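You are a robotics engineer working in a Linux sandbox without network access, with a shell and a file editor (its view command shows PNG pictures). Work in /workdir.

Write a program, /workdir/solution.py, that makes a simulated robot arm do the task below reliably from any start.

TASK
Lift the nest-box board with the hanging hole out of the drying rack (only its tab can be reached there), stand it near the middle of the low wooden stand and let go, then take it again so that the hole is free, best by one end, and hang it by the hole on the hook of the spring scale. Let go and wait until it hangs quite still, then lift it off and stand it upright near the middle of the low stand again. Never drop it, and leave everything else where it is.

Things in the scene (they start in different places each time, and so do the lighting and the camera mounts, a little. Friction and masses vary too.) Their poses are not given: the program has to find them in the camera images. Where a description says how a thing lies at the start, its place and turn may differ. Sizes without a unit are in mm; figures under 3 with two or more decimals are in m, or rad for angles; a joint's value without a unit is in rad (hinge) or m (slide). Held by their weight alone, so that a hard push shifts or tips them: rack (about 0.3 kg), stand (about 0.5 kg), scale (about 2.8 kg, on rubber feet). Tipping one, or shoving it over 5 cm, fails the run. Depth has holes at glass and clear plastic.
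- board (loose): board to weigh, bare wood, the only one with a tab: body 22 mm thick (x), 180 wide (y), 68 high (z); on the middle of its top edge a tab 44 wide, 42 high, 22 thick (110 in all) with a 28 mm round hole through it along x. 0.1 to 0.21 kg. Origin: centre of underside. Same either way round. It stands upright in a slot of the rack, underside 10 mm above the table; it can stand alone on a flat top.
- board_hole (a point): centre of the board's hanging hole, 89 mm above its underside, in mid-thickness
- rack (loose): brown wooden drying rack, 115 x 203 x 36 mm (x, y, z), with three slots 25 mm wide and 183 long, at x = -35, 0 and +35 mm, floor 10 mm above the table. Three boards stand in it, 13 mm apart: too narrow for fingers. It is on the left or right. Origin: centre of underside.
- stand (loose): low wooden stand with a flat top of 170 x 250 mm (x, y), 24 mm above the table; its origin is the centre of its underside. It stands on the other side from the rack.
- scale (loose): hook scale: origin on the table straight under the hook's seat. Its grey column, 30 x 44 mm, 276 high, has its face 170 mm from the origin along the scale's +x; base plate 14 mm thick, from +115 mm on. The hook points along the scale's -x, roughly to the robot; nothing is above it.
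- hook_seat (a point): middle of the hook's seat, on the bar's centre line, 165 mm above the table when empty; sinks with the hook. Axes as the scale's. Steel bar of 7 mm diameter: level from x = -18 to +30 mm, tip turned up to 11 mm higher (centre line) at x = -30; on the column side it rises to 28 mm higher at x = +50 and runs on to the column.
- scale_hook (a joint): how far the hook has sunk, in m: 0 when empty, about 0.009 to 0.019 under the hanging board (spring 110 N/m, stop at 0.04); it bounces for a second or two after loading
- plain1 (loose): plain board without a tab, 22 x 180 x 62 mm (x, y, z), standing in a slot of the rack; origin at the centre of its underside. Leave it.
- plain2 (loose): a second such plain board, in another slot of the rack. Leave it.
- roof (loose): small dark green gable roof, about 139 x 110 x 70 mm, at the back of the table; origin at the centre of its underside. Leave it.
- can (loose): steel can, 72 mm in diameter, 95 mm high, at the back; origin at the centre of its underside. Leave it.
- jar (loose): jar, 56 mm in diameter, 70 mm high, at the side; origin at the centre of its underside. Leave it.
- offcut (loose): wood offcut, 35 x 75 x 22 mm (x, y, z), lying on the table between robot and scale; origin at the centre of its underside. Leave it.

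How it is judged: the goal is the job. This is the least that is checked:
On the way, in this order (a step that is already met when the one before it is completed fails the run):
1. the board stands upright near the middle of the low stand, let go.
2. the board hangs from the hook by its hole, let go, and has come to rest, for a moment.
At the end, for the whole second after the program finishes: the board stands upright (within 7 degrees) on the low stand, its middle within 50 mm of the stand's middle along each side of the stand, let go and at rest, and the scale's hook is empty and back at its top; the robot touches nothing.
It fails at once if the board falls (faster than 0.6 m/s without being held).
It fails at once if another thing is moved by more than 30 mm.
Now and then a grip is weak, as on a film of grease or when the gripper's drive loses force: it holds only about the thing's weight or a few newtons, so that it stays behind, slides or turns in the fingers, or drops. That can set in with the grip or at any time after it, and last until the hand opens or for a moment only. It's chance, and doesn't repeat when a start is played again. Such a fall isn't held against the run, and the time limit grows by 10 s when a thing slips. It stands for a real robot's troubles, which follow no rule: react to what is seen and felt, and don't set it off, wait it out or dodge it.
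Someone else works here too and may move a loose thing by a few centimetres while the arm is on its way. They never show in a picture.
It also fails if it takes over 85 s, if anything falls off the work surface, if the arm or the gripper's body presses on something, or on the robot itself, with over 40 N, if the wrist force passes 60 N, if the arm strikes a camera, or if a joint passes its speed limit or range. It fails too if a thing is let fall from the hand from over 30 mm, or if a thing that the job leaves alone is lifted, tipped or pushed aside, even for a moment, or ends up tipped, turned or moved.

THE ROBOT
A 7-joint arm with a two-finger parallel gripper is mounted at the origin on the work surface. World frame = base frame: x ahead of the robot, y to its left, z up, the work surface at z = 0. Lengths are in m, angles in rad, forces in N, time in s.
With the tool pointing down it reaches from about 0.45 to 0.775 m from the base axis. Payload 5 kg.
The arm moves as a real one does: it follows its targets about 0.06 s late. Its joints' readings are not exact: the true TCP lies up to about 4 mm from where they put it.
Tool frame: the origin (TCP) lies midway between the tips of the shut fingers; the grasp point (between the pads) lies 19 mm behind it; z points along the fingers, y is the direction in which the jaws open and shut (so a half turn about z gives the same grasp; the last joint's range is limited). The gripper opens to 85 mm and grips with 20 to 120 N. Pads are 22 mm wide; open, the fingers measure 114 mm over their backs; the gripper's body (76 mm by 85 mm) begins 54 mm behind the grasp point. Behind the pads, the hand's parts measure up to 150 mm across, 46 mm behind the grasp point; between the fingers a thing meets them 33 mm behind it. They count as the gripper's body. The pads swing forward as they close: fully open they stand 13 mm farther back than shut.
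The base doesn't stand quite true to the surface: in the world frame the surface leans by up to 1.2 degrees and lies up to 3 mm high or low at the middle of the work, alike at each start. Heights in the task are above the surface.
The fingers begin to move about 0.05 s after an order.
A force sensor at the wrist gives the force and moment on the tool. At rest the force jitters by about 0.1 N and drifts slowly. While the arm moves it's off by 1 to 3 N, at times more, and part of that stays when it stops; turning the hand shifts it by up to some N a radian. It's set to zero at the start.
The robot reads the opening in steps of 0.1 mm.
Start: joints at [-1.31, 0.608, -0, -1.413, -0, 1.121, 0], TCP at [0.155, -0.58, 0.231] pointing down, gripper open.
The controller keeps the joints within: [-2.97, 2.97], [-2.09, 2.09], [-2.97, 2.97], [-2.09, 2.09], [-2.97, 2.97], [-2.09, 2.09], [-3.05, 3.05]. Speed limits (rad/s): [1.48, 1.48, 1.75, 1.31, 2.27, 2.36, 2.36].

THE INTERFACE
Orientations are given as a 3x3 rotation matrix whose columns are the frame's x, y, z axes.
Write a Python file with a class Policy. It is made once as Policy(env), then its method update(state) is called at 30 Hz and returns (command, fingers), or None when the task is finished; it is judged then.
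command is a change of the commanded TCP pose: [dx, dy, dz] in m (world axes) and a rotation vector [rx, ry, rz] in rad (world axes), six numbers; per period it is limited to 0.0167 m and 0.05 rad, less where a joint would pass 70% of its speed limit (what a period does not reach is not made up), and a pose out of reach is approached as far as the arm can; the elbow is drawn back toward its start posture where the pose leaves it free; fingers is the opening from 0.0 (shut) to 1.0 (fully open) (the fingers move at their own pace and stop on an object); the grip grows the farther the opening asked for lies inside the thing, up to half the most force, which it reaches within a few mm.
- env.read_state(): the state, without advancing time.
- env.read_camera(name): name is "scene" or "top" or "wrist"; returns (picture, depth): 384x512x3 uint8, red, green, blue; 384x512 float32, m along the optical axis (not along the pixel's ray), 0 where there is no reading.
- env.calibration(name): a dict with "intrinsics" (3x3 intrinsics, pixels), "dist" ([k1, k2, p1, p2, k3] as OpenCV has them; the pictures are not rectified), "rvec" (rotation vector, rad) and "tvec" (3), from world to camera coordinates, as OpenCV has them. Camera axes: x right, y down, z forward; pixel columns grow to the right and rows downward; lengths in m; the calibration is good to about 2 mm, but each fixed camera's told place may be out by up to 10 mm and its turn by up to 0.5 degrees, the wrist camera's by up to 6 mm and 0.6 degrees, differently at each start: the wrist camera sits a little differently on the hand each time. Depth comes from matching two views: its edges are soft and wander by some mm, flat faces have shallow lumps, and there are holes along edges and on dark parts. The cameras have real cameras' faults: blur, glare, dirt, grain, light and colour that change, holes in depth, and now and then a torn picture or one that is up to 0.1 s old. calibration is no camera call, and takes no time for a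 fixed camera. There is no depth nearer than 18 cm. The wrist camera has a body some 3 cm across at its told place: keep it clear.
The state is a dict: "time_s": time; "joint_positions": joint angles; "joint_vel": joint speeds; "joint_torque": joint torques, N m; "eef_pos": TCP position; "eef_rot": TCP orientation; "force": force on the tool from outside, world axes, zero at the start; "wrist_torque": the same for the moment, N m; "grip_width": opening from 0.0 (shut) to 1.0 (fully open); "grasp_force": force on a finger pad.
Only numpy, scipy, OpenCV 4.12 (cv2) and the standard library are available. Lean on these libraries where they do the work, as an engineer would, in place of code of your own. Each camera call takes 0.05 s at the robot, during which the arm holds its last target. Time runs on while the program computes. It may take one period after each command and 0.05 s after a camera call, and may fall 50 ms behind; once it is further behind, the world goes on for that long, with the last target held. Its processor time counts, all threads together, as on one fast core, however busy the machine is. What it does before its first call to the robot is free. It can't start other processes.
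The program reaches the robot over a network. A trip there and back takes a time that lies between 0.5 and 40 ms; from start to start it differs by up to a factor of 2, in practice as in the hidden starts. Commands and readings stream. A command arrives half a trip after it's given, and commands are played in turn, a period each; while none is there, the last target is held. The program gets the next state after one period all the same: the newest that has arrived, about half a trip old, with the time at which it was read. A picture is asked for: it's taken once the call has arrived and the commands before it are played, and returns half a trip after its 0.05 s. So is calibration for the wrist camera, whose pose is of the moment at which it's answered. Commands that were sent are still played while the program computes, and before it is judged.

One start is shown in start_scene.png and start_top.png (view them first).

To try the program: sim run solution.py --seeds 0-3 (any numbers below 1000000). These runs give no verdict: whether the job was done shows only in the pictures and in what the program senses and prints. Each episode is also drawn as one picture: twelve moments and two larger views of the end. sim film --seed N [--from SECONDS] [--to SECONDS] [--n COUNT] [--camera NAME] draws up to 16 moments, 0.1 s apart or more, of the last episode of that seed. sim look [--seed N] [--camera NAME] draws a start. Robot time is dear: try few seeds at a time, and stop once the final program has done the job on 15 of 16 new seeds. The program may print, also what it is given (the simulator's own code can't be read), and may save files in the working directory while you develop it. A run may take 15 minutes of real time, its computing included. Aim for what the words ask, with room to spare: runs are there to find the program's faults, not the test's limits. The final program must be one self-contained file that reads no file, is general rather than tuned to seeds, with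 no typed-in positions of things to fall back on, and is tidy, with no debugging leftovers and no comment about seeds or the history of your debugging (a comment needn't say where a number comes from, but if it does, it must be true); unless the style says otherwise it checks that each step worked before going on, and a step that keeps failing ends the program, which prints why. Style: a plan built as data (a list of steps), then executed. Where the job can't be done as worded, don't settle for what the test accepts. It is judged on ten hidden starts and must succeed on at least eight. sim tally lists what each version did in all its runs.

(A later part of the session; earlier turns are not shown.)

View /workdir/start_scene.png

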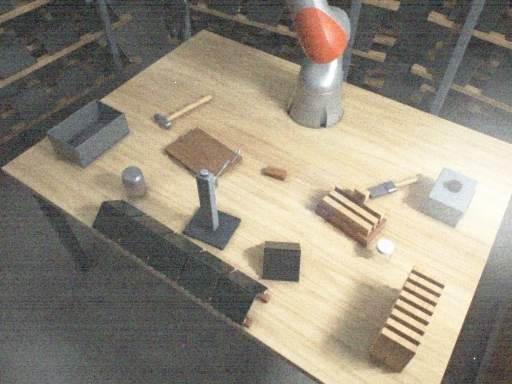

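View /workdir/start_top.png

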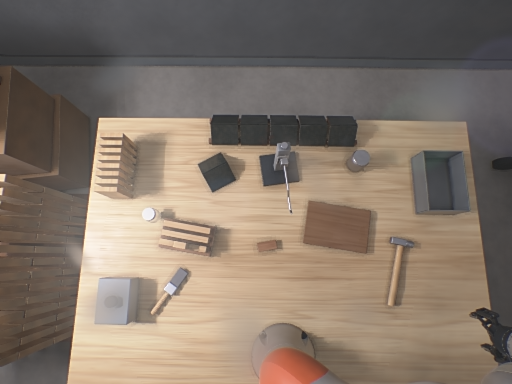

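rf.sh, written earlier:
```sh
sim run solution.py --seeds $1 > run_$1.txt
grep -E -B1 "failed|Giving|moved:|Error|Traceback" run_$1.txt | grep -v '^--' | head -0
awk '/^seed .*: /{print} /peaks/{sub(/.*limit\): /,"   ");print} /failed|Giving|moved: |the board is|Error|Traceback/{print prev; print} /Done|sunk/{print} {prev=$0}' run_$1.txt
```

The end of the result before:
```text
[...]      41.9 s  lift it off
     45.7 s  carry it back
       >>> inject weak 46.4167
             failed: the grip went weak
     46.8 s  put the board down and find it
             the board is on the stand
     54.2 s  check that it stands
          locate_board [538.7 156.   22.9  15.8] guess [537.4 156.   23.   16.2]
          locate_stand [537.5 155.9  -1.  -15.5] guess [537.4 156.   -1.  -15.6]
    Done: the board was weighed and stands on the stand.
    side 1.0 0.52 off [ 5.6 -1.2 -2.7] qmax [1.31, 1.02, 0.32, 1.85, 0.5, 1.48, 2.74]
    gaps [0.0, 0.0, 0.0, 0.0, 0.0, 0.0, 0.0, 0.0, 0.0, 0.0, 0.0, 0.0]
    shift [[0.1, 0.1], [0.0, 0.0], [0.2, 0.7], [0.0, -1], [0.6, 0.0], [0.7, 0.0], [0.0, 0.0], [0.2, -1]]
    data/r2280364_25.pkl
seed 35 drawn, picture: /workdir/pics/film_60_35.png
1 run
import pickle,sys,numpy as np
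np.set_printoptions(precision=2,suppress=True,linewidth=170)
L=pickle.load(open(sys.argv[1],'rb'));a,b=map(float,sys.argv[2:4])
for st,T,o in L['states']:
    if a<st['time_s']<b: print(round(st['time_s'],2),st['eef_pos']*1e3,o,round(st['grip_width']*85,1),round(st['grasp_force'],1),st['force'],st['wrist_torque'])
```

```bash
cd /workdir && sim tally | tail -3; python3 - <<'E'
import pickle,numpy as np
np.set_printoptions(precision=1,suppress=True,linewidth=170)
L=pickle.load(open('data/r2280364_25.pkl','rb'))
for st,T,o in L['states']:
    if np.linalg.norm(st['force'])>8: print(round(st['time_s'],2),st['eef_pos']*1e3,o,round(st['grasp_force'],1),st['force'])
E
```

```text
version 26, solution.py: 6 runs, on seeds 30-35; peak wrist force 40 N, highest fall 0 mm, largest shift of a thing to be left alone 0 mm
version 27, dev_35.py: 1 runs, on seeds 35; peak wrist force 9 N, highest fall 0 mm, largest shift of a thing to be left alone 0 mm
The program as it stands hasn't run.
20.07 [535.7 157.6  91.5] 0.0 59.9 [-1.9  1.1 10.5]
26.51 [520.1 216.5  57.4] 0.0 28.3 [-4.2  4.5 14.4]
52.78 [519.6 214.8  57.6] 0.0 60.4 [-2.2  3.3  8.1]
52.82 [519.7 214.9  57.6] 0.0 60.5 [-2.6  2.9  8.9]
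52.85 [519.7 214.9  57.6] 0.0 60.5 [-3.   2.8  9.4]
52.88 [519.7 214.9  57.6] 0.0 60.4 [-2.8  2.7  9.1]
52.92 [519.7 214.9  57.6] 1.0 60.4 [-2.8  2.8  8.9]
52.95 [519.7 214.9  57.6] 1.0 60.4 [-2.9  2.6  8.7]
52.98 [519.7 214.9  57.6] 1.0 60.4 [-2.7  2.6  8.7]
```

```bash
cd /workdir && sh rf.sh 36-41
```

```text
seed 36: ran (57.18 s, 1.51 s of it while the program computed)
   {'wrist_N': 4.81, 'joint_speed': 0.59}
             the board hangs still; the hook has sunk 15 mm
    Done: the board was weighed and stands on the stand.
seed 37: ran (52.25 s, 1.1 s of it while the program computed)
   {'wrist_N': 9.44, 'joint_speed': 0.69}
             the board hangs still; the hook has sunk 13 mm
    Done: the board was weighed and stands on the stand.
seed 38: ran (59.57 s, 1.27 s of it while the program computed)
   {'wrist_N': 8.43, 'joint_speed': 0.63}; upsets: ['stand was moved 34 mm at 20.2 s']
     10.1 s  lift it out
             failed: the grip went weak
     10.4 s  put the board down and find it
             the board is upright elsewhere
             the board hangs still; the hook has sunk 8 mm
    Done: the board was weighed and stands on the stand.
seed 39: ran (68.63 s, 1.57 s of it while the program computed)
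   {'wrist_N': 20.58, 'joint_speed': 0.66}
     26.6 s  bring it before the hook
             failed: the grip went weak
     27.7 s  put the board down and find it
             the board is on the stand
             the board hangs still; the hook has sunk 18 mm
    Done: the board was weighed and stands on the stand.
seed 40: ran (54.37 s, 0.93 s of it while the program computed)
   {'wrist_N': 8.55, 'joint_speed': 0.65}
             the board hangs still; the hook has sunk 15 mm
    Done: the board was weighed and stands on the stand.
seed 41: ran (59.88 s, 0.88 s of it while the program computed)
   {'wrist_N': 11.18, 'joint_speed': 0.7}; upsets: ['stand was moved 15 mm at 18.2 s']
             the board hangs still; the hook has sunk 16 mm
    Done: the board was weighed and stands on the stand.
seed 36 drawn, picture: /workdir/pics/film_66_36.png
seed 37 drawn, picture: /workdir/pics/film_66_37.png
seed 38 drawn, picture: /workdir/pics/film_66_38.png
seed 39 drawn, picture: /workdir/pics/film_66_39.png
seed 40 drawn, picture: /workdir/pics/film_66_40.png
seed 41 drawn, picture: /workdir/pics/film_66_41.png
```

```bash
cd /workdir && sh rf.sh 42-46
```

```text
seed 42: ran (53.0 s, 1.33 s of it while the program computed)
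   {'wrist_N': 10.02, 'joint_speed': 0.69}
             the board hangs still; the hook has sunk 14 mm
    Done: the board was weighed and stands on the stand.
seed 43: ran (52.06 s, 1.32 s of it while the program computed)
   {'wrist_N': 14.01, 'joint_speed': 0.66}
             the board hangs still; the hook has sunk 10 mm
    Done: the board was weighed and stands on the stand.
seed 44: ran (53.87 s, 1.52 s of it while the program computed)
   {'wrist_N': 13.92, 'joint_speed': 0.69}
             the board hangs still; the hook has sunk 11 mm
    Done: the board was weighed and stands on the stand.
seed 45: ran (52.21 s, 1.62 s of it while the program computed)
   {'wrist_N': 14.73, 'joint_speed': 0.69}
             the board hangs still; the hook has sunk 14 mm
    Done: the board was weighed and stands on the stand.
seed 46: ran (60.58 s, 1.72 s of it while the program computed)
   {'wrist_N': 8.54, 'joint_speed': 0.69}
             the board hangs still; the hook has sunk 11 mm
     40.7 s  lift it off
             failed: the grip went weak
     41.1 s  put the board down and find it
             the board is on the hook
             the board hangs still; the hook has sunk 11 mm
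    Done: the board was weighed and stands on the stand.
seed 42 drawn, picture: /workdir/pics/film_71_42.png
seed 43 drawn, picture: /workdir/pics/film_71_43.png
seed 44 drawn, picture: /workdir/pics/film_71_44.png
seed 45 drawn, picture: /workdir/pics/film_71_45.png
seed 46 drawn, picture: /workdir/pics/film_71_46.png
```

```bash
cd /workdir && sh rf.sh 47-51; sim tally | tail -2
```

```text
seed 47: ran (57.63 s, 0.98 s of it while the program computed)
   {'wrist_N': 7.44, 'joint_speed': 0.62}
      9.1 s  lift it out
             failed: the grip went weak
      9.5 s  put the board down and find it
             the board is upright elsewhere
             the board hangs still; the hook has sunk 14 mm
    Done: the board was weighed and stands on the stand.
seed 48: ran (50.31 s, 1.2 s of it while the program computed)
   {'wrist_N': 11.83, 'joint_speed': 0.69}; upsets: ['stand was moved 16 mm at 13.8 s']
             the board hangs still; the hook has sunk 8 mm
    Done: the board was weighed and stands on the stand.
seed 49: ran (55.26 s, 0.99 s of it while the program computed)
   {'wrist_N': 7.48, 'joint_speed': 0.7}; upsets: ['stand was moved 26 mm at 14.8 s']
             the board hangs still; the hook has sunk 12 mm
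    Done: the board was weighed and stands on the stand.
seed 50: ran (51.93 s, 1.08 s of it while the program computed)
   {'wrist_N': 9.05, 'joint_speed': 0.69}
             the board hangs still; the hook has sunk 11 mm
    Done: the board was weighed and stands on the stand.
seed 51: ran (53.85 s, 1.15 s of it while the program computed)
   {'wrist_N': 9.4, 'joint_speed': 0.69}
             the board hangs still; the hook has sunk 10 mm
    Done: the board was weighed and stands on the stand.
seed 47 drawn, picture: /workdir/pics/film_76_47.png
seed 48 drawn, picture: /workdir/pics/film_76_48.png
seed 49 drawn, picture: /workdir/pics/film_76_49.png
seed 50 drawn, picture: /workdir/pics/film_76_50.png
seed 51 drawn, picture: /workdir/pics/film_76_51.png
version 27, dev_35.py: 1 runs, on seeds 35; peak wrist force 9 N, highest fall 0 mm, largest shift of a thing to be left alone 0 mm
version 28, solution.py as it stands: 16 runs, on seeds 36-51; peak wrist force 21 N, highest fall 0 mm, largest shift of a thing to be left alone 16 mm
```

```bash
cd /workdir && sim tally --help 2>&1 | head; sim film --seed 39 --from 26.5 --to 34 --n 16 --camera wrist; sed -n '/^seed 39: /,/^seed 40: /p' run_36-41.txt
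```

```text
usage: sim tally [-h] [program]

positional arguments:
  program

options:
  -h, --help  show this help message and exit
picture: /workdir/pics/part_7_39.png
seed 39: ran (68.63 s, 1.57 s of it while the program computed)
  peaks (forces smoothed over 0.04 s; joint_speed as a share of its limit): {'wrist_N': 20.58, 'joint_speed': 0.66}
  printed:
      0.0 s  find the things
      0.7 s  look at the hook
      3.7 s  take the board by its tab
      9.5 s  lift it out
     11.3 s  carry it to the stand
     14.2 s  stand it
     20.9 s  check that it stands
     20.9 s  take it by one end
     25.5 s  lift it
     26.6 s  bring it before the hook
             failed: the grip went weak
     27.7 s  put the board down and find it
             the board is on the stand
     35.5 s  check that it stands
     36.0 s  take it by one end
     40.5 s  lift it
     41.7 s  bring it before the hook
     45.4 s  hang it
     50.2 s  wait until it hangs still
             the board hangs still; the hook has sunk 18 mm
     52.8 s  take it again
     56.8 s  lift it off
     60.6 s  carry it back
     63.4 s  stand it again
     66.7 s  check that it stands
    Done: the board was weighed and stands on the stand.
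seed 40: ran (54.37 s, 0.93 s of it while the program computed)
```

View /workdir/pics/part_7_39.png

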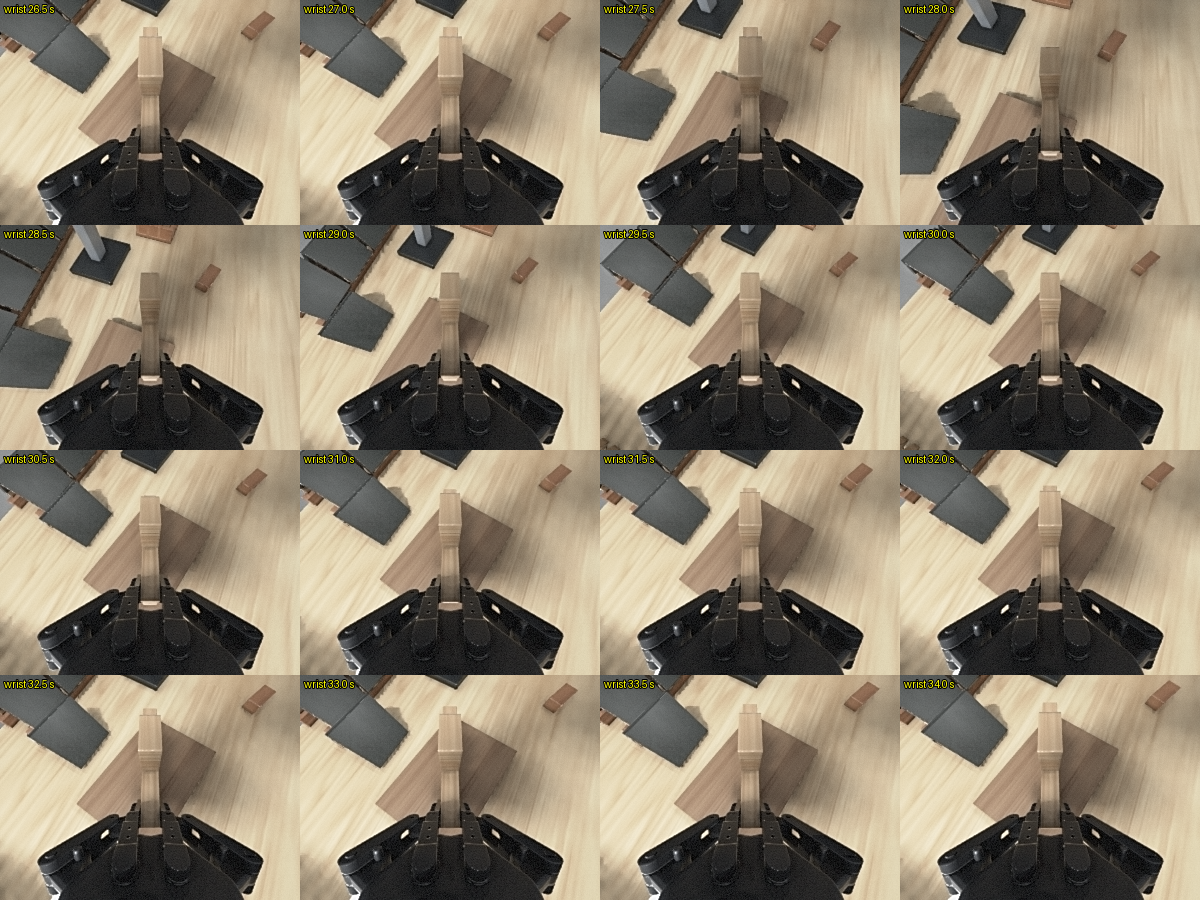

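```bash
cd /workdir && for s in $(seq 36 51); do e=$(cat run_36-41.txt run_42-46.txt run_47-51.txt | grep "^seed $s: " | sed 's/.*ran (\([0-9.]*\) s.*/\1/'); sim film --seed $s --from 0 --to $e --n 2 --camera top; done > tops.txt; cat tops.txt; python3 -c "
import cv2;print(cv2.imread(open('tops.txt').read().split()[1]).shape)"
```

```text
picture: /workdir/pics/part_8_36.png
picture: /workdir/pics/part_9_37.png
picture: /workdir/pics/part_10_38.png
picture: /workdir/pics/part_11_39.png
picture: /workdir/pics/part_12_40.png
picture: /workdir/pics/part_13_41.png
picture: /workdir/pics/part_14_42.png
picture: /workdir/pics/part_15_43.png
picture: /workdir/pics/part_16_44.png
picture: /workdir/pics/part_17_45.png
picture: /workdir/pics/part_18_46.png
picture: /workdir/pics/part_19_47.png
picture: /workdir/pics/part_20_48.png
picture: /workdir/pics/part_21_49.png
picture: /workdir/pics/part_22_50.png
picture: /workdir/pics/part_23_51.png
(450, 1200, 3)
```

```bash
cd /workdir && python3 - <<'E'
import cv2,numpy as np
o=[]
for l in open('tops.txt'):
    f=l.split()[1];im=cv2.imread(f);a,b=im[:,:600],im[:,600:]
    g=[cv2.cvtColor(x,cv2.COLOR_BGR2GRAY).astype(float) for x in(a,b)];g=[x/np.median(x[150:400,150:500])*170 for x in g]
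    c=np.dstack([g[1],g[1],g[0]]).clip(0,255).astype(np.uint8)[110:370,110:510].copy()
    cv2.putText(c,f[-6:-4],(5,20),0,.7,(0,255,255),2);o.append(c)
cv2.imwrite('d.png',np.vstack([np.hstack(o[i:i+4]) for i in range(0,16,4)]))
E
```

View /workdir/d.png

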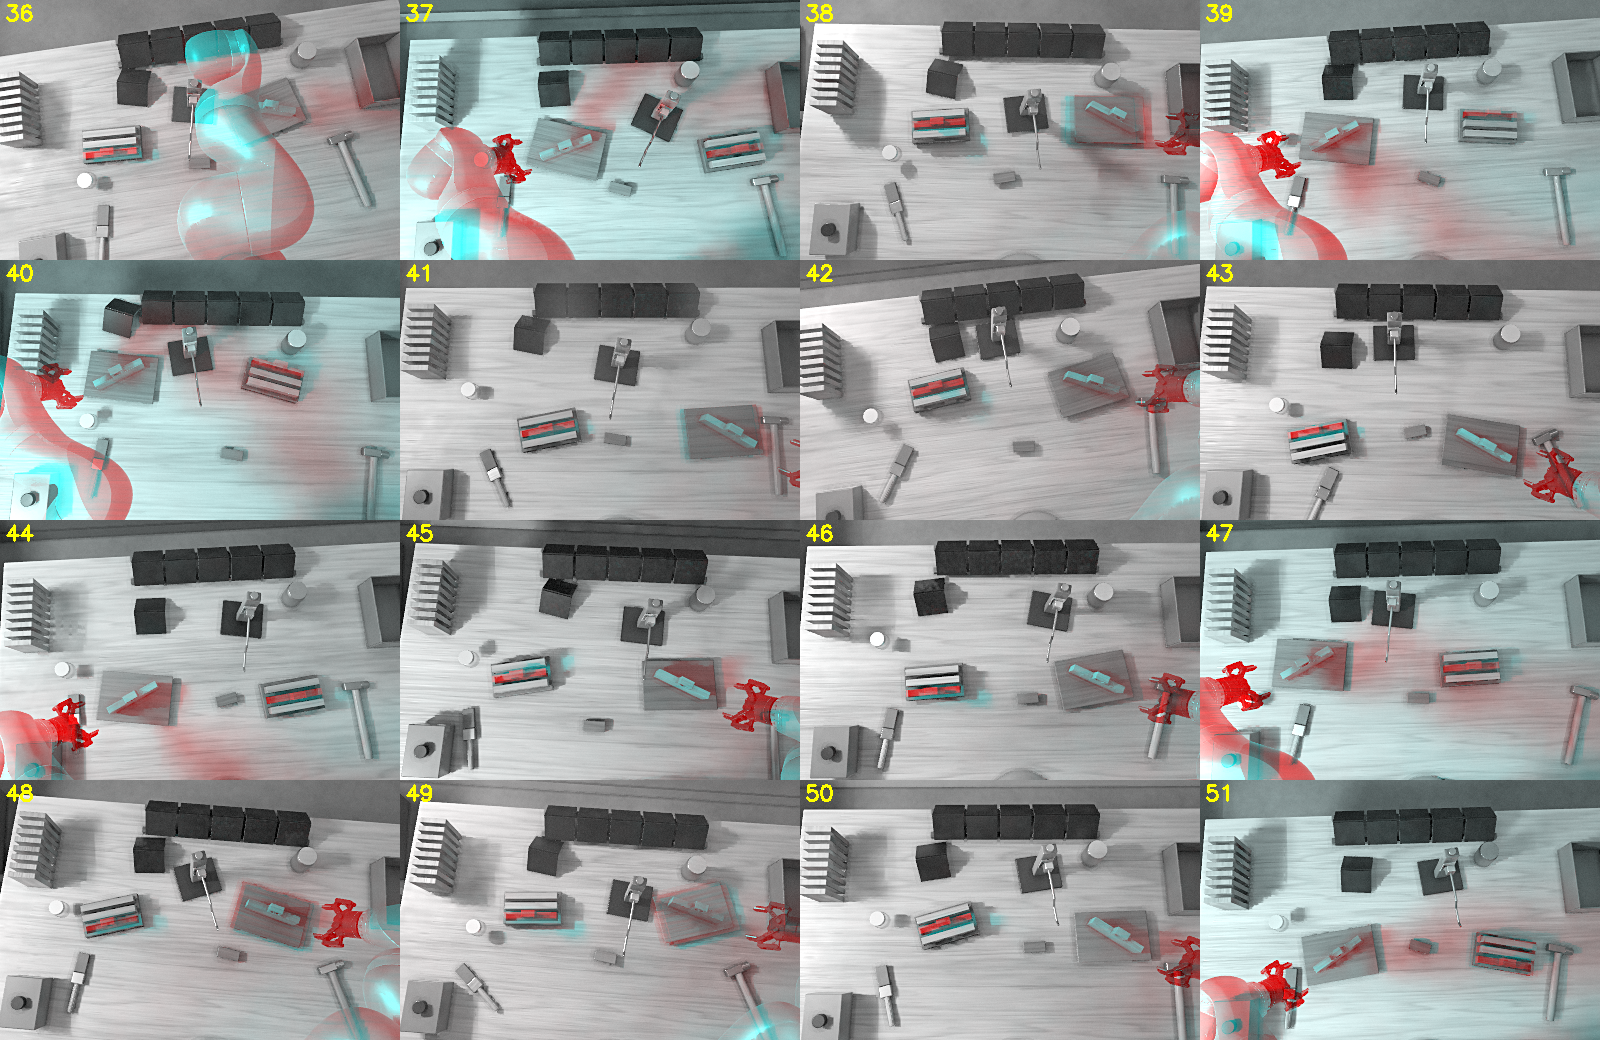

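```bash
cd /workdir && sed -n '/^seed 51: /,$p' run_47-51.txt | head -12; sim film --seed 51 --from 6.5 --to 13 --n 16 --camera wrist
```

View /workdir/pics/part_24_51.png

```text
seed 51: ran (53.85 s, 1.15 s of it while the program computed)
  peaks (forces smoothed over 0.04 s; joint_speed as a share of its limit): {'wrist_N': 9.4, 'joint_speed': 0.69}
  printed:
      0.0 s  find the things
      0.7 s  look at the hook
      3.5 s  take the board by its tab
      8.9 s  lift it out
     10.8 s  carry it to the stand
     13.6 s  stand it
     20.5 s  check that it stands
     20.5 s  take it by one end
     24.8 s  lift it
picture: /workdir/pics/part_24_51.png
```

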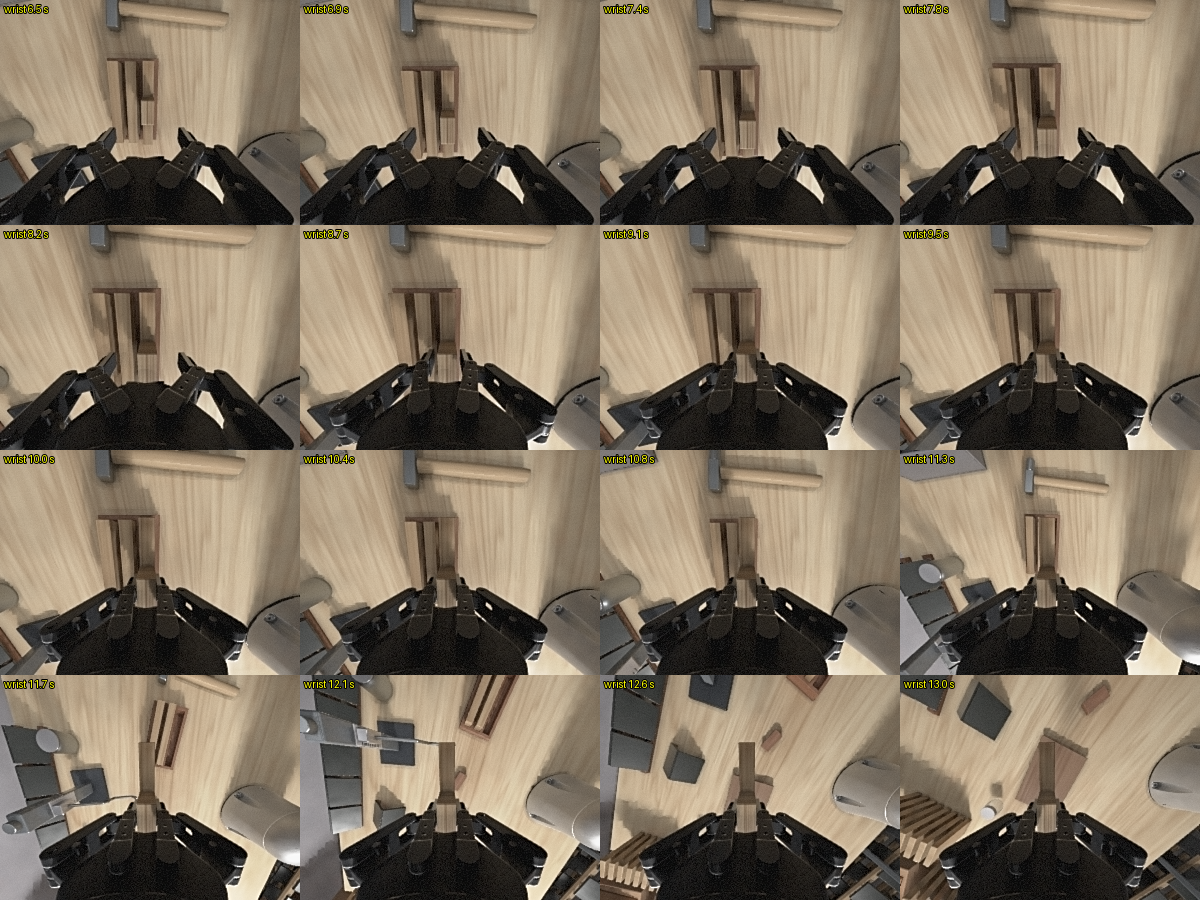

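```bash
cd /workdir && sed -n '/^seed 51: /,$p' run_47-51.txt | sed -n 12,24p; sim film --seed 51 --from 26.5 --to 30 --n 12 --camera wrist;  sim film --seed 51 --from 44.5 --to 48.5 --n 12 --camera wrist
```

View /workdir/pics/part_25_51.png

View /workdir/pics/part_26_51.png

```text
     24.8 s  lift it
     25.9 s  bring it before the hook
     30.1 s  hang it
     34.7 s  wait until it hangs still
             the board hangs still; the hook has sunk 10 mm
     37.4 s  take it again
     41.4 s  lift it off
     45.0 s  carry it back
     48.3 s  stand it again
     51.7 s  check that it stands
    Done: the board was weighed and stands on the stand.
seed 47 drawn, picture: /workdir/pics/film_76_47.png
seed 48 drawn, picture: /workdir/pics/film_76_48.png
picture: /workdir/pics/part_25_51.png
picture: /workdir/pics/part_26_51.png
```

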